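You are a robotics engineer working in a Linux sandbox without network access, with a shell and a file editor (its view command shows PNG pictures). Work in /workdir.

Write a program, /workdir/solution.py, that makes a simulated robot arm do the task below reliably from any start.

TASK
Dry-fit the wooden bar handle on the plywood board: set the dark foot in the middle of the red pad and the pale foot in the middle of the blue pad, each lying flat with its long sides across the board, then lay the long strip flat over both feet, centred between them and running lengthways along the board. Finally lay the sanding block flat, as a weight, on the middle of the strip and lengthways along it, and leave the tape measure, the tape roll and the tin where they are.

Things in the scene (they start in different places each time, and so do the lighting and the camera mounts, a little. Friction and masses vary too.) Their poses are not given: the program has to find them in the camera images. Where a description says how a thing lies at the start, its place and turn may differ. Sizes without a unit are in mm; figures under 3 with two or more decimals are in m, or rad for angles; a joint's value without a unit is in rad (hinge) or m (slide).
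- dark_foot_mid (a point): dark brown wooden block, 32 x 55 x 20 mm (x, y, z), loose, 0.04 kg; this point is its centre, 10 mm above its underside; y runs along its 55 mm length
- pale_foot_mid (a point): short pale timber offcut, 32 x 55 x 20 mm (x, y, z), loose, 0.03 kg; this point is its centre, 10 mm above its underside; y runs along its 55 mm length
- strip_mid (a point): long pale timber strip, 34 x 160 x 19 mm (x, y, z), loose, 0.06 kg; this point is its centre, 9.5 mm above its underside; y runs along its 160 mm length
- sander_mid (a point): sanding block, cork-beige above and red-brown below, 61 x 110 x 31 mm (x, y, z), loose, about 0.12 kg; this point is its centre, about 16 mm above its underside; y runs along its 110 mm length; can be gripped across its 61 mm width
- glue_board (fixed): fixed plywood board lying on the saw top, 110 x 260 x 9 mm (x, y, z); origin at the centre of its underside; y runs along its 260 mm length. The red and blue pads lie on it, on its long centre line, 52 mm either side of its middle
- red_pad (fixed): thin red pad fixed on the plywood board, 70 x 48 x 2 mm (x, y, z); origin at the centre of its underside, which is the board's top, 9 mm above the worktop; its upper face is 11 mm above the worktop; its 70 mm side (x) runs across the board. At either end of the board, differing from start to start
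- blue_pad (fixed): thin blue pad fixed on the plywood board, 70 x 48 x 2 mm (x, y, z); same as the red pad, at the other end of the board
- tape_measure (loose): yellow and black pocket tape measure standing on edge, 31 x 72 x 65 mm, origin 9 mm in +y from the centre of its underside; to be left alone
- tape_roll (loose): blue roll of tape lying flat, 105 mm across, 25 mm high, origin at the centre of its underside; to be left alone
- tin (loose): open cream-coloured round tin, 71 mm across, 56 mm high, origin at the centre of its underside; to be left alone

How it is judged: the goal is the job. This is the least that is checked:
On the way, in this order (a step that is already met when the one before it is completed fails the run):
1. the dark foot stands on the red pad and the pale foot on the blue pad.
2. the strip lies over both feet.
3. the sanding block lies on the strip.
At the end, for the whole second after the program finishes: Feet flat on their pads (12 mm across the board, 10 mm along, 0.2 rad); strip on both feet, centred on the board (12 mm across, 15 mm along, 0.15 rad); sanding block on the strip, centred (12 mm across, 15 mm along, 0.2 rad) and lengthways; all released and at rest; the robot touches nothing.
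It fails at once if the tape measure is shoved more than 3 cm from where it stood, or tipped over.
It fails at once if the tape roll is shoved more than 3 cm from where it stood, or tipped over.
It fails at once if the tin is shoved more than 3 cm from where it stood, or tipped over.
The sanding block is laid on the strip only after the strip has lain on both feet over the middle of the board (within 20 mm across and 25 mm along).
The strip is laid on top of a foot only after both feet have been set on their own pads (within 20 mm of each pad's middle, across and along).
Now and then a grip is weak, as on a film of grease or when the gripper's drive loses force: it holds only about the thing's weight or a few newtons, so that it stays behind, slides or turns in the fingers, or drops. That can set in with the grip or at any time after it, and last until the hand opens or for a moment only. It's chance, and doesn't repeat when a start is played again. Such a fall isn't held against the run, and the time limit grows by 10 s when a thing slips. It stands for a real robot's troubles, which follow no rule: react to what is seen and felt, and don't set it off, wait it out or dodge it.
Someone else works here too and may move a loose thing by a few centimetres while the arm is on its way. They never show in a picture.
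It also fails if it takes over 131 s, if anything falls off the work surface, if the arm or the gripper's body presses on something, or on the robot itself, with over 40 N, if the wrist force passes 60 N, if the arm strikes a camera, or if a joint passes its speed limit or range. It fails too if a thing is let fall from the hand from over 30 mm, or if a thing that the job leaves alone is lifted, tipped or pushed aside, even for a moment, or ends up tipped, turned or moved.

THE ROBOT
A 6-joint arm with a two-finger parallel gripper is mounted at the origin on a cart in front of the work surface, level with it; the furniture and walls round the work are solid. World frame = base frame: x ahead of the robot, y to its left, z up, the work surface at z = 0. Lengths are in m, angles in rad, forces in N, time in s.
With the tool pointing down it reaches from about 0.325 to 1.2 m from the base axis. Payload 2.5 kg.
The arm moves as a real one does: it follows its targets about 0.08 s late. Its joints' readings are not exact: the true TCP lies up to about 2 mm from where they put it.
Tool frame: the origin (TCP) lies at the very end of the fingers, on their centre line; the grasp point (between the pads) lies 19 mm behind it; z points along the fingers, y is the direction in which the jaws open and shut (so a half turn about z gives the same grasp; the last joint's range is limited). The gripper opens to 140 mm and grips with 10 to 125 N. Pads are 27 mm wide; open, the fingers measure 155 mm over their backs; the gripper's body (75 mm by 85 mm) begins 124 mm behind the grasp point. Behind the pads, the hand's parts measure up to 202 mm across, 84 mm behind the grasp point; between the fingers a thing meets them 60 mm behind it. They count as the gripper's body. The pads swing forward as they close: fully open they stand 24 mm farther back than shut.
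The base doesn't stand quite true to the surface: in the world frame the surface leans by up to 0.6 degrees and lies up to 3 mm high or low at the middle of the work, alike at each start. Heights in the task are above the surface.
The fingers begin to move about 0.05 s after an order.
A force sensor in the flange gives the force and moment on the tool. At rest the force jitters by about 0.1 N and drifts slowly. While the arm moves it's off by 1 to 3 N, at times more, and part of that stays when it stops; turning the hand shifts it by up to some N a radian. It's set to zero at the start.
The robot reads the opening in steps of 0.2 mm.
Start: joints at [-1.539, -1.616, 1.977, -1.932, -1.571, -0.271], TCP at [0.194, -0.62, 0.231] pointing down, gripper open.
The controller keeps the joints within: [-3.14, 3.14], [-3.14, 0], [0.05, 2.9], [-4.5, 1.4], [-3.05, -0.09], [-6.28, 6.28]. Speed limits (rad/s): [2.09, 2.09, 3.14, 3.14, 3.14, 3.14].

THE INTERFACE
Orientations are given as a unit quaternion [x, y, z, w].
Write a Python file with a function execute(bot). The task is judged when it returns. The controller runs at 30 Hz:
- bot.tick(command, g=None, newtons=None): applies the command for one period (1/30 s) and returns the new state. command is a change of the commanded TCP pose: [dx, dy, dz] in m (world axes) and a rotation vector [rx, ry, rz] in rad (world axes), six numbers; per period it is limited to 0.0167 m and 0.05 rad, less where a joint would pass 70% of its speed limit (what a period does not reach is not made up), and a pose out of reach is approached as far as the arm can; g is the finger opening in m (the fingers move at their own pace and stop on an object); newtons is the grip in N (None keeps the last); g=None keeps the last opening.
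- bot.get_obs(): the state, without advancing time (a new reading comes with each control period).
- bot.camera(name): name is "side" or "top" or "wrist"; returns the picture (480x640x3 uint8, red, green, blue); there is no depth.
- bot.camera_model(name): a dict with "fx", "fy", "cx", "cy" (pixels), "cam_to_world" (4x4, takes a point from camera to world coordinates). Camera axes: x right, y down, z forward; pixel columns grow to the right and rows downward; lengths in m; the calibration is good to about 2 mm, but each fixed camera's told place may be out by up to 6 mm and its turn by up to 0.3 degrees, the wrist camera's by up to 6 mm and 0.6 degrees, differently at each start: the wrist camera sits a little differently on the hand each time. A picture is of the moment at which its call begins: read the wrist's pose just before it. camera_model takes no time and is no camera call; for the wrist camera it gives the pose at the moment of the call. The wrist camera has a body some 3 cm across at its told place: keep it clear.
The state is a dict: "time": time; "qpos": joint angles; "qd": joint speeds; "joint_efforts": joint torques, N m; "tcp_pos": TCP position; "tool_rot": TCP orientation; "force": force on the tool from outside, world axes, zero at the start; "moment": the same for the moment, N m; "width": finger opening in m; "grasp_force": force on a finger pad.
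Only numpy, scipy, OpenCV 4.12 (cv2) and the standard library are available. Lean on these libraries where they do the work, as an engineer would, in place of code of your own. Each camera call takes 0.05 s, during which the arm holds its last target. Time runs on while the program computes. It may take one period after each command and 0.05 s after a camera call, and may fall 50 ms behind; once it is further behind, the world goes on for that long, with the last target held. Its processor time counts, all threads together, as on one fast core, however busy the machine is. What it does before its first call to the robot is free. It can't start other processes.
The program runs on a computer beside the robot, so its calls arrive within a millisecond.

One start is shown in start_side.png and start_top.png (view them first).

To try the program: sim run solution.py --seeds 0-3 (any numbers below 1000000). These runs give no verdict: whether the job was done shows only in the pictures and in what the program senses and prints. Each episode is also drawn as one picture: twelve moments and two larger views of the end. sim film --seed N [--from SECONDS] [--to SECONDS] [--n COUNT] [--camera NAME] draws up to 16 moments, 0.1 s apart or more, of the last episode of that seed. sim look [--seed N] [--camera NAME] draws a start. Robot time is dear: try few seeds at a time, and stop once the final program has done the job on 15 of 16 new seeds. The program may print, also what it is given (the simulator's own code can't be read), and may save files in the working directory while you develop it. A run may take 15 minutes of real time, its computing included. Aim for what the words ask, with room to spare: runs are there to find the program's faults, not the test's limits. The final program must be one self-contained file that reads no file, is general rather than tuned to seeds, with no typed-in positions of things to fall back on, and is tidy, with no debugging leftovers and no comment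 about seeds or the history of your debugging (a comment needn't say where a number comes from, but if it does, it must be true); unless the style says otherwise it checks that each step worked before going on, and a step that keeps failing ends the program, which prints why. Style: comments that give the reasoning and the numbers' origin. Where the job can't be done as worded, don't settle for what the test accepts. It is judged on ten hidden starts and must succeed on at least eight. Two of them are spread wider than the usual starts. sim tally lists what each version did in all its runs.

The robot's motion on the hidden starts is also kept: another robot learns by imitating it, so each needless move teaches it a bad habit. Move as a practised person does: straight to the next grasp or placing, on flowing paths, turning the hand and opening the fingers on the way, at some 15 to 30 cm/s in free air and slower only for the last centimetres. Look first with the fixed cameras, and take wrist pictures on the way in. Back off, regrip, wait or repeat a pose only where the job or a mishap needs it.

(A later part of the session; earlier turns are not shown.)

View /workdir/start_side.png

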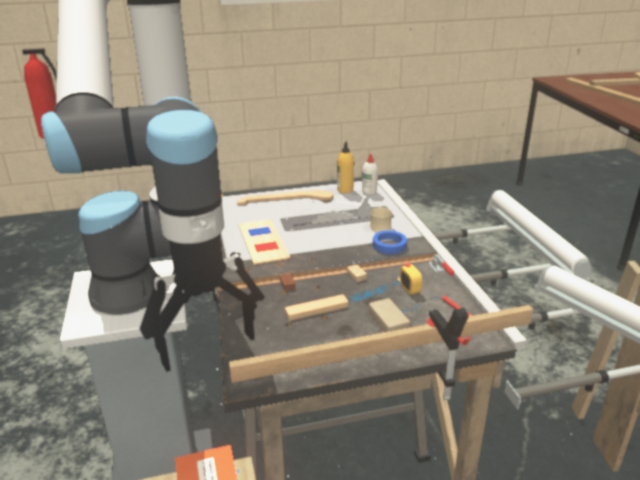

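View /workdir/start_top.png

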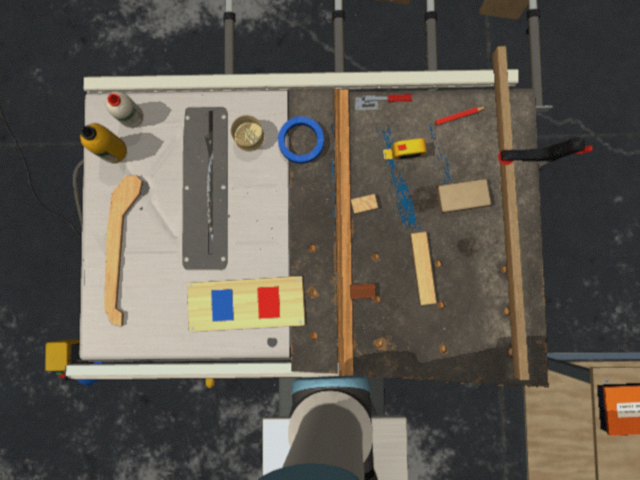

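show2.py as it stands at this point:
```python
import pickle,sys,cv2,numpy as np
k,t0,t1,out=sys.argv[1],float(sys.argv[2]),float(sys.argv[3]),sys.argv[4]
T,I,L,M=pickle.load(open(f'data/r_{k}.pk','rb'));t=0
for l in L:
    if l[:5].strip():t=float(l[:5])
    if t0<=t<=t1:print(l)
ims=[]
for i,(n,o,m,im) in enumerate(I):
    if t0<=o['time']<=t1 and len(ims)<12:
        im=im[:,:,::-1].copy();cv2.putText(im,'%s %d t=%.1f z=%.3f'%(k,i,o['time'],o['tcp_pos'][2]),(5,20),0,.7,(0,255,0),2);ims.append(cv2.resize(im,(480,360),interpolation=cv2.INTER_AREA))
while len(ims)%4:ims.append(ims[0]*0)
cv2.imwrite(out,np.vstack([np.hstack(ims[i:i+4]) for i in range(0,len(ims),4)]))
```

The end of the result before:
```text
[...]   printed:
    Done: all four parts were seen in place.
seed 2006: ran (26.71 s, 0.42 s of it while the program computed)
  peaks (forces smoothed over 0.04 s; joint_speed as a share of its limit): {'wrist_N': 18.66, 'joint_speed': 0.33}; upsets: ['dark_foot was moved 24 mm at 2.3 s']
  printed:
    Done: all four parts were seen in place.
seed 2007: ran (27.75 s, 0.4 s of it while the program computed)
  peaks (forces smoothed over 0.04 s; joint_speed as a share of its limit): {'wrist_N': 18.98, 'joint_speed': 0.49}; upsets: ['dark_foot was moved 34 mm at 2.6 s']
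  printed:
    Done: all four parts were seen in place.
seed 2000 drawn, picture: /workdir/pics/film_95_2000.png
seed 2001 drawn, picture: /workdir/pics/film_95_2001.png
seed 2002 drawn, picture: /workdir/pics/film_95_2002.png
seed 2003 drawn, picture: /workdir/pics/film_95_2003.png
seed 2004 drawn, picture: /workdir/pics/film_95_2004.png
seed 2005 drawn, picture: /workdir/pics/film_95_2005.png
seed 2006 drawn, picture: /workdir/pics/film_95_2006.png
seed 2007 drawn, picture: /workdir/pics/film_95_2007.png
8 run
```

```bash
cd /workdir; (cat solution.py rec_body.py; echo "ATTEMPTS=1;_V=1") > dev.py; sim run dev.py --seeds 2000 | tee out.txt | head -30; k=$(grep -o 'key [0-9]*' out.txt | cut -c5-); python3 show2.py $k 0 20 a.png >/dev/null; python3 -c "
import pickle,numpy as np,solution as S
T,I,L,M=pickle.load(open('data/r_$k.pk','rb'));print(M)
for n,o,m,im in I[2:5]: print(np.median(S.log_colour(im),(0,1)))"
```

View /workdir/a.png

```text
seed 2000: ran (9.51 s, 1.91 s of it while the program computed)
  peaks (forces smoothed over 0.04 s; joint_speed as a share of its limit): {'wrist_N': 3.61, 'joint_speed': 0.26}; upsets: ['dark_foot was moved 18 mm at 2.2 s']
  printed:
    dark foot: not seen on the way in
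    Stopped the dark foot is not in place after 1 attempts
    final da[-461.2  -63.4 -675.6] pa[-405.1  228.7 -495.2] st[-386.7   65.9 -796.5] sa[-480.2   33.  -603. ]
    key 4898 weak? []
      3.0 dark foot     r 3 s0.00 None
      3.0 dark foot     r56 s0.00 None
      3.1 dark foot     r 3 s0.00 None
      3.1 dark foot     r56 s0.00 None
      4.0 dark foot     r 8 s0.65 [0. 0. 0.]
      4.0 dark foot     r 8 s0.65 [ -2.7   0.  -21.7]
      4.0 dark foot     r 8 s0.64 [ -2.7  -2.2 -15.8]
      4.0 dark foot     r 8 s0.65 [-0.4 -0.4 49.2]
      4.0 dark foot     r 8 s0.65 [-1.4 -8.9 70.8]
      4.0 dark foot     r 8 s0.73 [0. 0. 0.]
      4.1 dark foot     r 8 s0.74 [-0.4  8.4 60. ]
      4.1 dark foot     r 8 s0.73 [ 9.3 -0.9 70.8]
      4.1 dark foot     r 8 s0.73 [-4.  -2.2 27.5]
      4.1 dark foot     r 8 s0.73 [-3.5  8.9 70.8]
      4.1 dark foot     r 8 s0.73 [-3.1 -0.9 60. ]
      4.1 dark foot     r 8 s0.74 [-2.7  8.9 81.7]
      4.2 dark foot     r 8 s0.61 [ 0.   0.  21.7]
      4.2 dark foot     r 8 s0.55 [0.  0.  5.8]
      4.2 dark foot     r 8 s0.49 [0. 0. 0.]
      4.3 dark foot     r 8 s0.61 [-0.9  0.  15.8]
      4.3 dark foot     r 8 s0.48 [ 3.1 -5.7 38.3]
      4.3 dark foot     r 8 s0.55 [-0.9  5.3 70.8]
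      4.3 dark foot     r 8 s0.61 [ -0.9   0.  -10.8]
[[ 1.35044191e-03 -9.72654823e-01 -2.32251527e-01  7.67901255e-02]
 [ 9.99999085e-01  1.29496076e-03  3.91346599e-04 -4.19277639e-03]
 [-7.98885430e-05 -2.32251843e-01  9.72655682e-01 -2.24341026e-01]
 [ 0.00000000e+00  0.00000000e+00  0.00000000e+00  1.00000000e+00]]
[4.811534   0.08701134 0.14473915]
[4.8146877  0.08515787 0.14310074]
[4.8196645  0.0932579  0.14981222]
```

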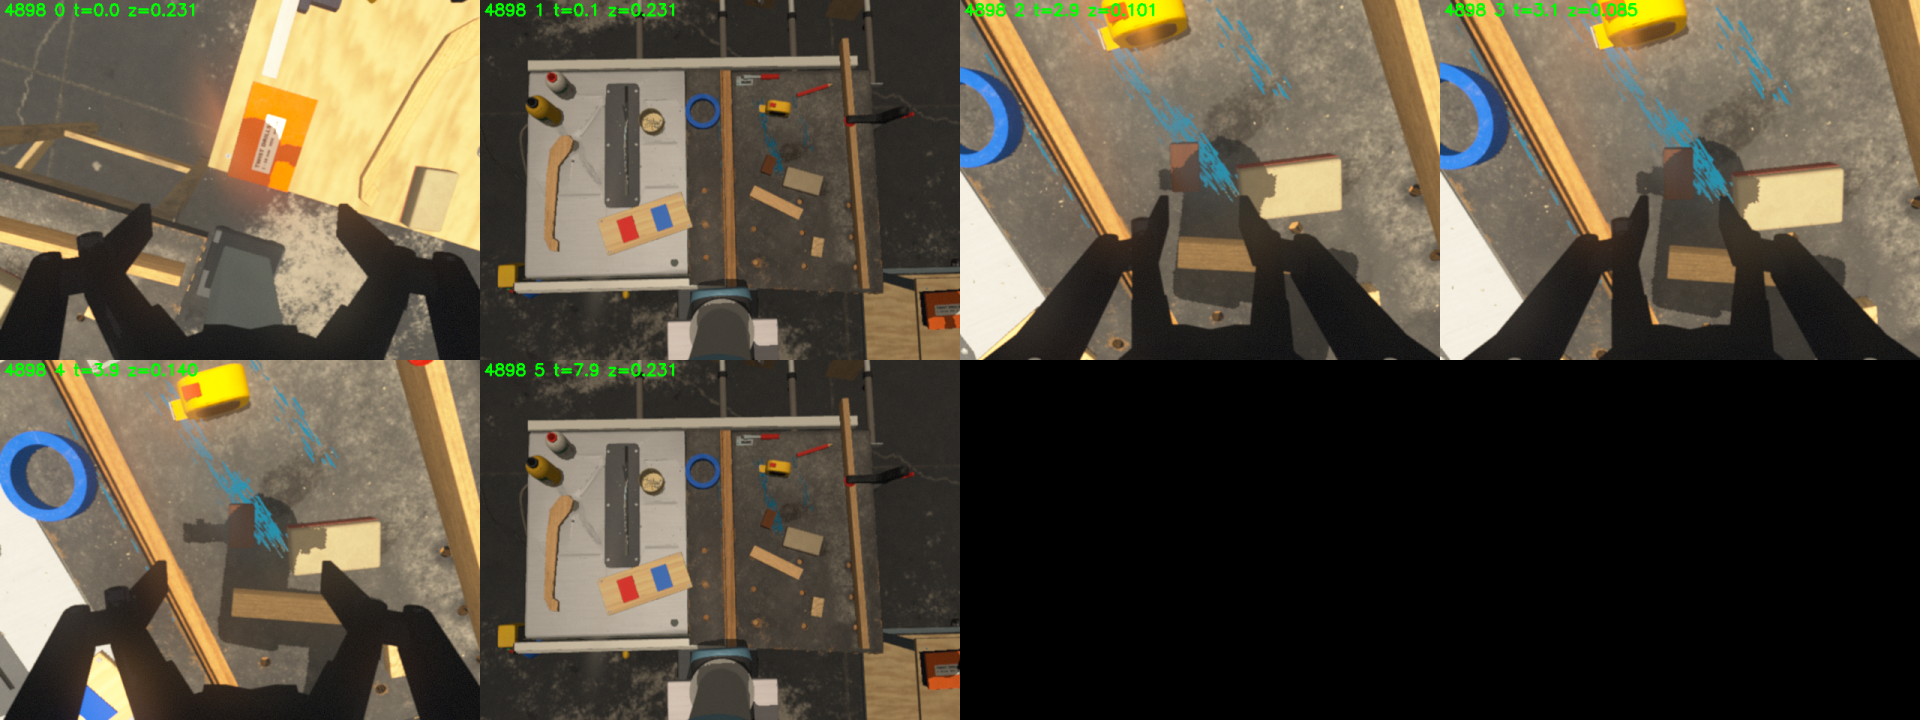

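```bash
cd /workdir; cat > t7.py <<'E'
import pickle,glob,numpy as np,solution as S
np.set_printoptions(precision=2,suppress=True)
C={}
for f in glob.glob('data/r_*'):
    T,I,L,M=pickle.load(open(f,'rb'))
    for n,o,m,im in I[2:]:
        if n!='wrist' or o['tcp_pos'][2]>.15: continue
        F=S.tool_frame(o);v=S.View(im,m,F@M,.0013);p=np.r_[F[:2,3],np.arctan2(F[1,0],F[0,0])]
        for nm,sz in (('foot',S.FOOT),('strip',S.STRIP),('sander',S.SANDER)):
            th=S.Thing(nm,sz,None,pose=p,base=0. if p[1]<.08 else {'foot':.011,'strip':.031,'sander':.05}[nm]);pl=v.around(th,.04);s,q=pl.track(th,.04,.2)
            if s>1.0:
                c=pl.colour_at(S.grid(*[[-0.3,0,0.3]]*2)*sz[1::-1]@S.axes(q[2])+q[:2],th.top);c=np.r_[np.median(c,0),np.percentile(c[:,1:],35,axis=0)]
                C.setdefault(nm if nm!='foot' else ('dark' if c[1]-.25*c[0]>.24 else 'pale'),[]).append(np.r_[c,int(f[7:11])])
for k,c in C.items():
    c=np.array(c);print(k,len(c));print(c[np.argsort(c[:,3])[:4]]);print(c[np.argsort(c[:,4])[:4]]);print(c.max(0))
E
OMP_NUM_THREADS=1 python3 t7.py
```

```text
dark 84
[[  -0.32    0.17    0.04    0.12   -0.   4898.  ]
 [  -0.31    0.17    0.32    0.17    0.32 6483.  ]
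 [  -0.4     0.17    0.32    0.17    0.31 3973.  ]
 [  -0.27    0.34    0.34    0.32    0.29 6384.  ]]
[[  -0.32    0.17    0.04    0.12   -0.   4898.  ]
 [   0.16    0.59    0.11    0.58    0.11 5815.  ]
 [  -0.38    0.37    0.3     0.32    0.24 5551.  ]
 [  -0.27    0.35    0.26    0.35    0.25 5578.  ]]
[   0.16    0.59    0.52    0.58    0.51 6694.  ]
pale 72
[[   0.57   -0.04    0.22   -0.05    0.19 4495.  ]
 [   0.54   -0.04    0.15   -0.04    0.12 4712.  ]
 [   0.54   -0.03    0.22   -0.04    0.21 4495.  ]
 [   0.53   -0.04    0.15   -0.04    0.14 4712.  ]]
[[  -0.44    0.11    0.      0.09   -0.02 4898.  ]
 [  -0.44    0.12   -0.01    0.11   -0.01 4898.  ]
 [   0.54   -0.04    0.15   -0.04    0.12 4712.  ]
 [   0.53   -0.04    0.15   -0.04    0.14 4712.  ]]
[   0.76    0.18    0.35    0.18    0.35 6694.  ]
strip 52
[[   0.53   -0.07    0.17   -0.07    0.16 4495.  ]
 [   0.62   -0.06    0.23   -0.07    0.21 3973.  ]
 [   0.59   -0.05    0.24   -0.06    0.23 3973.  ]
 [   0.61   -0.04    0.19   -0.04    0.19 5234.  ]]
[[   0.53   -0.07    0.17   -0.07    0.16 4495.  ]
 [   0.59   -0.04    0.18   -0.04    0.18 6694.  ]
 [   0.59   -0.04    0.18   -0.04    0.18 6694.  ]
 [   0.53   -0.03    0.19   -0.03    0.18 5512.  ]]
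[   0.68    0.2     0.38    0.2     0.37 6694.  ]
sander 61
[[   0.58   -0.02    0.12   -0.02    0.12 4686.  ]
 [   0.6    -0.01    0.11   -0.02    0.09 5578.  ]
 [   0.66   -0.01    0.12   -0.01    0.12 6384.  ]
 [   0.6    -0.01    0.09   -0.01    0.09 6694.  ]]
[[  -0.58    0.51    0.08    0.51    0.08 4785.  ]
 [   0.6    -0.01    0.09   -0.01    0.09 6694.  ]
 [   0.64    0.      0.11   -0.01    0.09 5221.  ]
 [   0.6    -0.01    0.11   -0.02    0.09 5578.  ]]
[   0.73    0.56    0.23    0.55    0.23 6694.  ]
```

```bash
cd /workdir && cat solution.py | sed -n 1,560p
```

```bash
cd /workdir && cat solution.py | sed -n '561,1200p'
```

```bash
cd /workdir && cat ed.py t1.py t6.py t7.py rec_body.py show2.py; ls data | head -120
```

```text
"""Dry-fit the bar handle: both feet on their pads, the strip over them, the sander on top.

Everything to be found has a known shape, so one method serves both cameras: the picture is
redrawn as a plan at the height of the thing's top, and its outline is laid where it best
meets the edges. The top camera maps the table; the wrist camera corrects the map on the way
in to each grasp and to the board, and checks each part as the hand leaves it. The next move is
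always chosen from the map, so a part that is dropped or knocked is simply dealt with again.

A flat pose is (x, y, yaw), with yaw along the thing's length; a hand pose is (x, y, z, yaw),
with yaw along the tool's x axis. Heights are above the work surface. Units: m, rad, N, s.
"""
from dataclasses import dataclass, replace
from itertools import product

import cv2
import numpy as np
from scipy.ndimage import map_coordinates
from scipy.optimize import least_squares, linprog
from scipy.spatial.transform import Rotation

cv2.setNumThreads(1)        # processor time counts for all threads together

# ---- The cell ---------------------------------------------------------------------------------
RATE = 30
# The surface's height in the robot's frame, a + b x + c y. It is alike at each start; this
# plane fits seven fingertip touches to within 0.4 mm.
SURFACE = np.array([-0.00233, 0.00278, -0.00185])
TABLE = np.array([[0.25, -0.44], [0.90, 0.56]])     # corners of the area that is searched
NEAREST = 0.35              # paths keep this far from the base axis; the reach begins at 0.325
# Where the wrist of a leaning hand may go: in reach, and short of the clamp and the bottles.
ROOM_TO_LEAN = np.array([[0.40, -0.35], [0.80, 0.35]])

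# ---- The job: sizes as (width, length, height), from the task ---------------------------------
FOOT, STRIP, SANDER = (0.032, 0.055, 0.020), (0.034, 0.160, 0.019), (0.061, 0.110, 0.031)
BOARD, PAD = (0.110, 0.260, 0.009), (0.048, 0.070, 0.002)
PAD_OFFSET = 0.052
PAD_TOP = BOARD[2] + PAD[2]
TAPE_MEASURE, TAPE_ROLL, TIN = (0.031, 0.072, 0.065), (0.105, 0.105, 0.025), (0.071, 0.071, 0.056)
FENCE = (0.020, 0.600, 0.042)       # not in the task: width and height judged from pictures
# A part counts as placed within about half of the tightest tolerances (10 mm, 0.15 rad).
PLACED_WITHIN, PLACED_TURN = 0.006, 0.08

# Colours as ranges of log(red/green) and log(green/blue), less the picture's median. Such
# ratios barely change in shadow. The ranges enclose, with room, what both cameras showed.
PALE_WOOD = ((-0.15, 0.30), (0.04, 0.60))
DARK_WOOD = ((0.17, 0.75), (0.04, 0.62))
ANY_WOOD = ((-0.15, 0.75), (0.04, 0.62))
CORK = ((-0.12, 0.20), (0.03, 0.40))
SANDPAPER = ((0.25, 1.10), (-0.20, 0.35))
RED = ((0.55, 3.0), (-0.35, 0.35))
BLUE = ((-3.0, -0.15), (-3.0, -0.30))
YELLOW = ((-0.10, 0.70), (0.60, 3.0))

# Outline scores: a thing in full view gives 1.0 to 1.4 and one with a side hidden about 0.7,
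# while wood grain or clutter can give 0.6.
PERFECT, CLEAR, FAIR, LIKELY = 1.05, 0.85, 0.70, 0.55
NUDGE = 0.056               # how far a part may have been moved and still be followed
# Changes of log colour per pixel below which edges fade out: usually, and to ignore wood grain.
FAINT, GRAIN = 0.03, 0.08

# ---- The hand ---------------------------------------------------------------------------------
FINGER_WIDTH, FINGER_THICKNESS = 0.027, 0.0075      # 155 mm over the backs at 140 mm open
# The knuckles stand out 31 mm beyond each pad (202 mm across at 140 mm open), 79 mm above the
# tips. They are taken to begin 55 mm up, which allows for their own depth and some room.
KNUCKLE_REACH, KNUCKLE_HEIGHT = 0.031, 0.055
FULL_OPENING, OPEN_SETBACK = 0.140, 0.024
# Contact is stiff (75 N/mm when touching the table), so a light grip is the safety valve: a
# part that meets its seat early slides in the fingers well short of the wrist's 60 N.
GRIP = 12.0
TOUCH = 6.0                 # twice the 3 N that the force sensor may be off in motion
TIP_HEIGHT = 0.006          # fingertips above a part's underside; the TCP is good to 2 mm
MARGIN = 0.013              # usual room between each finger and the part

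# ---- Motion -----------------------------------------------------------------------------------
SPEED, RISE_SPEED, SINK_SPEED, CREEP_SPEED = 0.29, 0.20, 0.15, 0.015
TURN_SPEED = 1.2            # with the base's own turning, under 70% of the last joint's limit
CRUISE = 0.095              # a load then clears the tallest thing, the tape measure, by 24 mm
FLOOR = 0.078               # the hand stays above this until it is over its goal
# Pictures wait until the hand is this near its goal: at full speed blur shifts a fit up to 4 mm.
SLOWED = 0.010
LOOKOUT = 0.14              # height from which the wrist camera searches for a fallen part
ATTEMPTS = 5                # moves allowed per part
TIME_LIMIT = 131.0
LEVEL = (0.0, 0.0)          # the slope of a thing that lies flat


class Failure(Exception):
    """The job cannot be finished."""


class Lost(Exception):
    """A part is not where the map has it; `near` is the best place to look for it."""

    def __init__(self, part, near, why):
        super().__init__(f"{part.name}: {why}")
        self.part, self.near = part, np.array(near[:2])


# ==== Geometry =================================================================================

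def half_turn(angle):
    """The smallest angle that is the same up to half turns, which change no box or grasp."""
    return (angle + np.pi / 2) % np.pi - np.pi / 2


def surface(xy):
    return SURFACE[0] + SURFACE[1:] @ xy[:2]


def axes(yaw):
    """Rows: the directions along and across a thing."""
    return np.array([[np.cos(yaw), np.sin(yaw)], [-np.sin(yaw), np.cos(yaw)]])


def grid(*ranges):
    return np.stack(np.meshgrid(*ranges, indexing="ij"), -1).reshape(-1, len(ranges))


def spread(reach, step):
    """Values from -reach to reach, zero among them, at most `step` apart."""
    return np.linspace(-reach, reach, 2 * int(np.ceil(reach / step)) + 1)


def box_outline(size, count):
    """Points on a box's four sides and their outward normals, each (side, point, 2)."""
    half = np.array([size[1], size[0]]) / 2
    normals = np.repeat([[[0, 1]], [[0, -1]], [[1, 0]], [[-1, 0]]], count, 1)
    along = 0.9 * ((2 * np.arange(count) + 1) / count - 1)[:, None]     # spare the corners
    return (normals + along * np.abs(normals[..., ::-1])) * half, normals


@dataclass(eq=False)
class Thing:
    """An entry in the map: a box or an upright cylinder, the middle of its underside at `base`."""
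    name: str
    size: tuple
    colour: tuple
    round: bool = False
    pose: np.ndarray = None
    base: float = 0.0
    slope: tuple = LEVEL            # of its underside, along x and y, if it leans on something
    mapped: np.ndarray = None       # its pose in the top camera's first picture
    seen_close: bool = False        # by the wrist camera
    doubtful: bool = False          # something has fallen near it since it was last seen

    @property
    def top(self):
        return self.base + self.size[2]

    def outline(self, count):
        if not self.round:
            return box_outline(self.size, count)
        angle = np.linspace(0, 2 * np.pi, 4 * count, endpoint=False).reshape(4, count)
        normals = np.stack([np.cos(angle), np.sin(angle)], -1)
        return normals * self.size[0] / 2, normals

    def rims(self, yaw, count):
        """The outline in space: lower and upper points (x, y from the middle; z) and normals."""
        points, normals = (a.reshape(-1, 2) @ axes(yaw) for a in self.outline(count))
        up = np.append(np.negative(self.slope), 1)
        up /= np.linalg.norm(up)
        # The points turned by the least rotation that takes the vertical to `up`.
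        dip = points @ up[:2]
        middle = np.column_stack([points - np.outer(dip / (1 + up[2]), up[:2]),
                                  self.base + self.size[2] / 2 - dip])
        half = up * self.size[2] / 2
        return np.float32(middle - half), np.float32(middle + half), np.float32(normals)

    def footprint(self, step=0.008):
        local = grid(spread(self.size[1] / 2, step), spread(self.size[0] / 2, step))
        return self.pose[:2] + local @ axes(self.pose[2])

    def distance(self, points):
        """From points to the outline; negative inside."""
        local = (points - self.pose[:2]) @ axes(self.pose[2]).T
        if self.round:
            return np.linalg.norm(local, axis=-1) - self.size[0] / 2
        over = np.abs(local) - np.array([self.size[1], self.size[0]]) / 2
        return np.linalg.norm(np.maximum(over, 0), axis=-1) + np.minimum(over.max(-1), 0)

    def gap(self, other):
        return self.distance(other.footprint()).min()


class Board(Thing):
    """The board with its two pads; its yaw points from the blue pad to the red one."""

    def outline(self, count):
        pad, normals = box_outline((PAD[1], PAD[0]), count)
        points = [pad + [PAD_OFFSET, 0], pad - [PAD_OFFSET, 0], box_outline(BOARD, count)[0]]
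        return np.concatenate(points), np.tile(normals, (3, 1, 1))


class Bar(Thing):
    """A box that is matched by its long sides alone."""

    def outline(self, count):
        return tuple(a[:2] for a in box_outline(self.size, count))


@dataclass(eq=False)
class Part(Thing):
    """A loose part and its place in the stack, relative to the board."""
    seat: tuple = (0.0, 0.0)        # distance along the board, and turn
    seat_base: float = 0.0
    flat_size: tuple = None         # `size` is as it lies now, perhaps on its side

    def __post_init__(self):
        self.flat_size = self.flat_size or self.size


@dataclass
class Grasp:
    pose: np.ndarray                # of the hand
    opening: float
    width: float                    # of the part between the fingers
    turn: float                     # 0: jaws on the long sides; pi/2: on the ends


# ==== Vision ===================================================================================

def log_colour(image):
    """Channels: log brightness, log(red/green), log(green/blue). The 10 tames dark noise."""
    mix = np.float32([[1 / 3, 1 / 3, 1 / 3], [1, -1, 0], [0, 1, -1]])
    return cv2.transform(cv2.log(image.astype(np.float32) + 10), mix)


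def within(colours, ranges):
    low, high = np.transpose(ranges)
    return ((colours[..., 1:] > low) & (colours[..., 1:] < high)).all(-1)


class View:
    """A picture and where it was taken from."""

    def __init__(self, image, model, cam_to_world, pixel):
        self.image, self.pixel = image, pixel       # pixel: about what one covers on the table
        lens = np.array([[model["fx"], 0, model["cx"]], [0, model["fy"], model["cy"]], [0, 0, 1]])
        self.project = lens @ cam_to_world[:3, :3].T
        self.eye = cam_to_world[:3, 3] - [0, 0, surface(cam_to_world[:3, 3])]
        self.tint = np.median(log_colour(image[::8, ::8]), (0, 1)).astype(np.float32)

    def around(self, thing, reach, faint=FAINT):
        """The plan that shows a thing wherever it lies within `reach` of its place in the map."""
        half = reach + np.hypot(*thing.size[:2]) / 2 + 0.015
        return Plan(self, thing.pose[:2] - half, thing.pose[:2] + half, thing.top, faint)


class Plan:
    """The part of a view between two corners, redrawn to scale as if all lay at height z."""

    def __init__(self, view, low, high, z, faint=FAINT):
        self.eye, self.low, self.z, self.pixel = view.eye, low, z, view.pixel
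        to_world = np.column_stack([[self.pixel, 0, 0], [0, self.pixel, 0], [*low, z] - self.eye])
        image = cv2.warpPerspective(
            view.image, view.project @ to_world, tuple(int(n) for n in (high - low) / self.pixel),
            flags=cv2.INTER_LINEAR | cv2.WARP_INVERSE_MAP, borderMode=cv2.BORDER_REPLICATE)
        colour = log_colour(cv2.GaussianBlur(np.float32(image), (0, 0), 0.8))
        self.colour = cv2.blur(colour, (5, 5)) - view.tint
        self.white = np.log(245) - view.tint[0]     # above this, overexposure takes the hue away

        # Hue is weighted up because shadows make edges mostly in brightness. Each edge is scaled
        # by the contrast around it, so that faint and strong ones count nearly alike, and is
        # stored by twice its angle, so that its sign does not matter.
        colour *= np.float32([1, 2.5, 2])
        gx, gy = (cv2.Sobel(colour, -1, dx, 1 - dx, scale=1 / 8) for dx in (1, 0))
        xx, xy, yy = (cv2.transform(g, np.ones((1, 3))) for g in (gx * gx, gx * gy, gy * gy))
        power = xx + yy
        scale = 1 / np.sqrt(power * (cv2.GaussianBlur(power, (0, 0), 2) + faint ** 2) + 1e-12)
        self.edges = cv2.merge([(xx - yy) * scale, 2 * xy * scale])
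        self.soft_edges = cv2.GaussianBlur(self.edges, (0, 0), 1.2)     # for the coarse search

    def pixels(self, x, y, z):
        """The column and row at which points show in the plan."""
        zoom = np.float32((self.eye[2] - self.z) / self.pixel / (self.eye[2] - z))
        return [(np.float32(a) - np.float32(eye)) * zoom + np.float32((eye - low) / self.pixel)
                for a, eye, low in zip((x, y), self.eye, self.low)]

    def ignore(self, things):
        """Fade the edges of known things, so that they are not taken for another's."""
        known = np.zeros(self.edges.shape[:2], np.uint8)
        for thing in things:
            lower, upper, _ = thing.rims(thing.pose[2], 8)
            for rim in [upper] if isinstance(thing, Board) else [lower, upper]:
                line = np.column_stack(self.pixels(*(rim + [*thing.pose[:2], 0]).T))
                cv2.polylines(known, np.int32(line.round()).reshape(-1, 8, 2), False, 1, 4)
        self.edges[known > 0] *= 0.2
        self.soft_edges = cv2.GaussianBlur(self.edges, (0, 0), 1.2)

    def sample(self, field, x, y, z):
        """A field's values where the points (x, y, z) show in the plan; x and y are 2-D."""
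        column, row = self.pixels(x, y, z)
        n = 30000           # remap takes no more than 32767 rows at once
        return np.concatenate([cv2.remap(field, column[i:i + n], row[i:i + n], cv2.INTER_LINEAR)
                               for i in range(0, len(row), n)])

    def colour_at(self, points, z):
        return self.sample(self.colour, points[:, :1], points[:, 1:2], z)[:, 0]

    def has_colour(self, thing, points):
        if not thing.colour:
            return np.ones(len(points), bool)
        colours = self.colour_at(points, thing.top)
        burnt_out = (colours[:, 0] > self.white) & (thing.colour in (PALE_WOOD, CORK))
        return within(colours, thing.colour) | burnt_out

    def match(self, thing, places, yaw, field, count):
        """How well each side of the thing's outline meets edges, at one yaw and many places."""
        lower, upper, normals = thing.rims(yaw, count)
        (nx, ny), x, y = normals.T, np.float32(places[:, :1]), np.float32(places[:, 1:])

        def along(rim):
            edge = self.sample(field, x + rim[:, 0], y + rim[:, 1], rim[:, 2])
            match = edge[..., 0] * (nx * nx - ny * ny) + edge[..., 1] * (2 * nx * ny)
            return np.maximum(match, 0).reshape(len(places), -1, count).mean(2)

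        # A side that faces the camera ends at its lower edge. If it is shaded, that edge may be
        # lost in the shadow beside it, but the upper one then shows all the better.
        middles, outward = (a[:, :2].reshape(-1, count, 2).mean(1) for a in (upper, normals))
        facing = (self.eye[:2] - places) @ outward.T > (middles * outward).sum(1)
        top = along(upper)
        return np.where(facing, np.maximum(along(lower), 0.9 * top), top)

    def score(self, *args):
        # The root makes four fair sides beat two or three perfect ones.
        return np.sqrt(self.match(*args) + 0.01).mean(1) ** 2

    def refine(self, thing, pose):
        for step in (self.pixel, self.pixel / 3):
            places = pose[:2] + step * grid(range(-2, 3), range(-2, 3))
            yaws = pose[2] + np.arange(-2, 3) * step / max(thing.size[1] / 2, 0.04)
            scores = np.array([self.score(thing, places, yaw, self.edges, 10) for yaw in yaws])
            i, j = np.unravel_index(scores.argmax(), scores.shape)
            pose = np.append(places[j], yaws[i])
        return scores.max(), pose

    def candidates(self, thing, low, high, others=(), yaw=0.0, turn=np.pi / 2):
        """Likely (score, pose) pairs for a thing between two corners, within `turn` of `yaw`."""
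        places = (low + high) / 2 + grid(*(spread(reach, 0.004) for reach in (high - low) / 2))
        # Steps in yaw move the ends by about as much as the blurred edges forgive, 5 mm.
        yaws = yaw + spread(0 if thing.round else turn, min(0.17, 0.01 / thing.size[1]))
        places = places[self.has_colour(thing, places)]
        for other in others:
            places = places[other.distance(places) > 0.004]
        if not len(places):
            return
        if len(places) > 2000:
            # At any yaw the circle inside a box touches two opposite edges: a quick first sieve.
            circle = replace(thing, size=(thing.size[0], *thing.size[::2]), round=True)
            touch = self.match(circle, places, 0.0, self.soft_edges, 6).mean(1)
            places = places[np.argsort(-touch)[:2000]]
        scores = np.array([self.score(thing, places, a, self.soft_edges, 5) for a in yaws])
        for _ in range(4):      # a shadow's edge can win the coarse search: try several peaks
            i, j = np.unravel_index(scores.argmax(), scores.shape)
            if scores[i, j] <= 0:
                break
            score, pose = self.refine(thing, np.append(places[j], yaws[i]))
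            inside = grid(*[[-0.3, 0, 0.3]] * 2) * thing.size[1::-1] @ axes(pose[2]) + pose[:2]
            if self.has_colour(thing, inside).mean() > 0.6:
                yield score, pose
            scores[np.ix_(np.abs(half_turn(yaws - yaws[i])) < 0.3,
                          np.linalg.norm(places - places[j], axis=1) < 0.007)] = 0

    def find(self, *args, **kwargs):
        return max(self.candidates(*args, **kwargs), key=lambda c: c[0], default=(0.0, None))

    def track(self, thing, reach, turn, others=()):
        """Look for a thing close to where the map has it."""
        middle = thing.pose[:2]
        return self.find(thing, middle - reach, middle + reach, others, thing.pose[2], turn)

    def find_tape_measure(self):
        """Its rounded case and belt clip make no box, so take the yellow patch most its size."""
        yellow = np.uint8(within(self.colour, YELLOW))
        best_misfit, best = 0.04, None
        for contour in cv2.findContours(yellow, cv2.RETR_EXTERNAL, cv2.CHAIN_APPROX_SIMPLE)[0]:
            middle, sides, degrees = cv2.minAreaRect(contour)
            # Most of what shows of it lies about 50 mm up.
            zoom = (self.eye[2] - 0.05) / (self.eye[2] - self.z)
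            width, length = np.sort(sides) * self.pixel * zoom
            misfit = abs(width - TAPE_MEASURE[0]) + abs(length - TAPE_MEASURE[1] - 0.01)
            if misfit < best_misfit:
                seen = self.low + np.multiply(middle, self.pixel)
                pose = np.append(self.eye[:2] + zoom * (seen - self.eye[:2]),
                                 np.radians(degrees) + (sides[0] < sides[1]) * np.pi / 2)
                size = tuple(np.maximum((width, length, 0), TAPE_MEASURE))
                best_misfit, best = misfit, Thing("tape measure", size, None, pose=pose)
        return best


def tool_frame(state):
    frame = np.eye(4)
    frame[:3, :3] = Rotation.from_quat(state["tool_rot"]).as_matrix()
    frame[:3, 3] = state["tcp_pos"]
    return frame


def wrist_mount(bot):
    """The wrist camera's pose in the tool frame, corrected by where it sees the open fingers.

    The told pose may be 6 mm out, half of the room beside a finger. The fingertips are black,
    of known size, and about as far from the camera as a part is when it is grasped.
    """
    model = bot.camera_model("wrist")
    told = np.linalg.inv(tool_frame(bot.get_obs())) @ np.array(model["cam_to_world"])
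    light = cv2.GaussianBlur(np.float32(bot.camera("wrist").max(2)), (0, 0), 0.7)

    def mount(change):      # a shift, and a turn about the tool's axis
        result = told.copy()
        result[:3, 3] += change[:3]
        result[:3, :3] = Rotation.from_rotvec([0, 0, change[3]]).as_matrix() @ told[:3, :3]
        return result

    def pixels(points, change):
        pose = mount(change)
        seen = (points - pose[:3, 3]) @ pose[:3, :3]
        return seen[:, :2] / seen[:, 2:] * [model["fx"], model["fy"]] + [model["cx"], model["cy"]]

    def brightness(at):
        return map_coordinates(light, [at[..., 1], at[..., 0]], order=1)

    # Two edges of each fingertip: the end of its inner face, and the end of the side that is
    # towards the camera. Their outward normals in the picture are sideways and up.
    x, y, z = FINGER_WIDTH / 2, FULL_OPENING / 2, -OPEN_SETBACK
    steps = np.linspace(0.25, 0.75, 6)
    points = np.array([point for side in (-1, 1) for s in steps for point in (
        (x - s * FINGER_WIDTH, side * y, z), (x, side * (y + s * FINGER_THICKNESS), z))])
    normals = np.array([n for side in (-1, 1) for _ in steps for n in ((-side, 0), (0, -1))])

    shifts = grid(spread(0.009, 0.001), spread(0.009, 0.001), spread(0.006, 0.003))
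    at = pixels((points - shifts[:, None]).reshape(-1, 3), np.zeros(4)).reshape(len(shifts), -1, 2)
    contrast = np.log((brightness(at + 2 * normals) + 10) / (brightness(at - 2 * normals) + 10))
    contrast = contrast.clip(-0.8, 0.8).mean(1)
    if contrast.max() < 0.2:
        print("The fingertips do not stand out; using the wrist camera's pose as told.")
        return told

    at, across = at[contrast.argmax()], np.arange(-4, 4.1, 0.25)
    profile = brightness(at[:, None] + across[:, None] * normals[:, None])
    slope = profile[:, 4:] - profile[:, :-4]
    slope = np.maximum(slope - 0.5 * slope.max(1, keepdims=True), 1e-9)
    edges = at + normals * (slope @ across[2:-2] / slope.sum(1))[:, None]

    def misfit(change):     # in half pixels, with a mild pull towards the told pose
        return np.append(((pixels(points, change) - edges) * normals).sum(1) / 0.5,
                         change / [0.004, 0.004, 0.004, 0.006])

    first = np.append(shifts[contrast.argmax()], 0)
    fit = least_squares(misfit, first, loss="soft_l1", x_scale=0.005).x
    return mount(fit - [0.0007, 0, 0.003, 0])       # the fit's bias: its mean over 24 mountings


# ==== Motion ===================================================================================

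def stroke(distance, speed, ease_in, ease_out):
    """Each period's share of a move that eases in, runs at `speed` and eases out."""
    easing = (ease_in + ease_out) / 2
    duration = abs(distance) / speed + easing
    if duration < 2 * easing:       # too short to reach the speed: keep the acceleration
        shrink = max(np.sqrt(abs(distance) / speed / easing), 0.1 / easing)
        ease_in, ease_out, duration = ease_in * shrink, ease_out * shrink, 2 * easing * shrink
    count = int(np.ceil(duration * RATE))
    t = (np.arange(count) + 0.5) * duration / count
    pace = np.sin(np.pi / 2 * np.minimum(np.minimum(t / ease_in, (duration - t) / ease_out), 1))
    return pace ** 2 / (pace ** 2).sum()


class Arm:
    """Moves are queued as steps per period and add up, so that they flow into one another."""

    def __init__(self, bot):
        self.bot, self.state = bot, bot.get_obs()
        frame = tool_frame(self.state)
        self.pose = np.append(frame[:3, 3], np.arctan2(frame[1, 0], frame[0, 0]))   # commanded
        self.pose[2] -= surface(self.pose)
        self.queue = np.zeros((0, 4))
        self.opening = FULL_OPENING
        self.load = None            # the part in the fingers
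        self.askew = False          # it may hang low: taken leaning, or the grip has weakened

    @property
    def end(self):
        return self.pose + self.queue.sum(0)

    def heights(self):
        return self.pose[2] + np.append(0, self.queue[:, 2].cumsum())

    def way_left(self):
        """For now and each period ahead, how far sideways a fingertip still has to go."""
        left = np.vstack([self.queue[::-1].cumsum(0)[::-1], np.zeros(4)])
        return np.hypot(left[:, 0], left[:, 1]) + 0.06 * np.abs(left[:, 3])

    def add(self, steps, delay=0):
        delay = max(int(delay), 0)
        missing = max(delay + len(steps) - len(self.queue), 0)
        self.queue = np.vstack([self.queue, np.zeros((missing, 4))])
        self.queue[delay:delay + len(steps)] += steps

    def tick(self, lean=0.0):
        """One period of the queue; `lean` adds a turn about the tool's x axis."""
        step = self.queue[0] if len(self.queue) else np.zeros(4)
        self.queue, self.pose = self.queue[1:], self.pose + step
        shift = step[:3] + [0, 0, SURFACE[1:] @ step[:2]]
        turn = [*(lean * axes(self.pose[3])[0]), step[3]]
        self.state = self.bot.tick([*shift, *turn], self.opening, GRIP)
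        # Running 0.08 s late at full speed puts the arm 3 cm behind, never twice that.
        if np.linalg.norm(self.state["tcp_pos"] - self.pose[:3]) > 0.06:
            raise Failure("the arm is not following its targets")
        if self.load:
            self.askew |= self.state["grasp_force"] < 0.7 * GRIP
            # The fingers keep squeezing, so they shut when the part is gone. Only that counts
            # as lost: opening on a part that has merely shifted would drop it.
            if self.state["width"] < 0.010:
                part, self.load = self.load, None
                raise Lost(part, self.state["tcp_pos"], "slipped out of the fingers")

    def run(self, until=lambda: False):
        while len(self.queue) and not until():
            self.tick()

    def hold(self, seconds):
        for _ in range(round(seconds * RATE)):
            self.tick()

    def brake(self, which=(0, 1, 2, 3), periods=4):
        """Drop the queued motion along some axes, easing out of the present speed."""
        speed = np.zeros(4)
        if len(self.queue):
            speed[list(which)] = self.queue[0, which]
            self.queue[:, which] = 0
        self.queue = self.queue[:1 + np.flatnonzero(self.queue.any(1)).max(initial=-1)]
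        self.add(np.outer(np.linspace(1, 0, periods + 2)[1:-1], speed))

    def rise(self, height):
        climb = height - self.end[2]
        if climb > 0.001:
            self.add(np.outer(stroke(climb, RISE_SPEED, 0.22, 0.35), [0, 0, climb, 0]))

    def nearest_yaw(self, yaw):
        return self.end[3] + half_turn(yaw - self.end[3])

    def reachable_yaw(self, xy, yaw):
        """The nearest equivalent yaw that leaves the last joint (+-6.28) room for corrections."""
        yaw = self.nearest_yaw(yaw)
        base_turn = np.arctan2(xy[1], xy[0]) - np.arctan2(self.pose[1], self.pose[0])
        joint = self.state["qpos"][5] + base_turn - (yaw - self.pose[3])
        return yaw + np.sign(joint) * np.pi * (abs(joint) > 5.3)

    def head_for(self, goal, clear, floor):
        """Queue the way to a hand pose, merged with whatever is under way.

        The hand sets off sideways as it rises past `clear`, and is over the goal by the time
        it sinks past `floor`.
        """
        start = self.end
        move = (goal - start) * [1, 1, 0, 1]
        length = np.hypot(*move[:2])
        shares = stroke(max(length, abs(move[3]) * SPEED / TURN_SPEED), SPEED, 0.4, 0.45)
        steps = np.outer(shares, move)
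        done = np.append(0, shares.cumsum())
```

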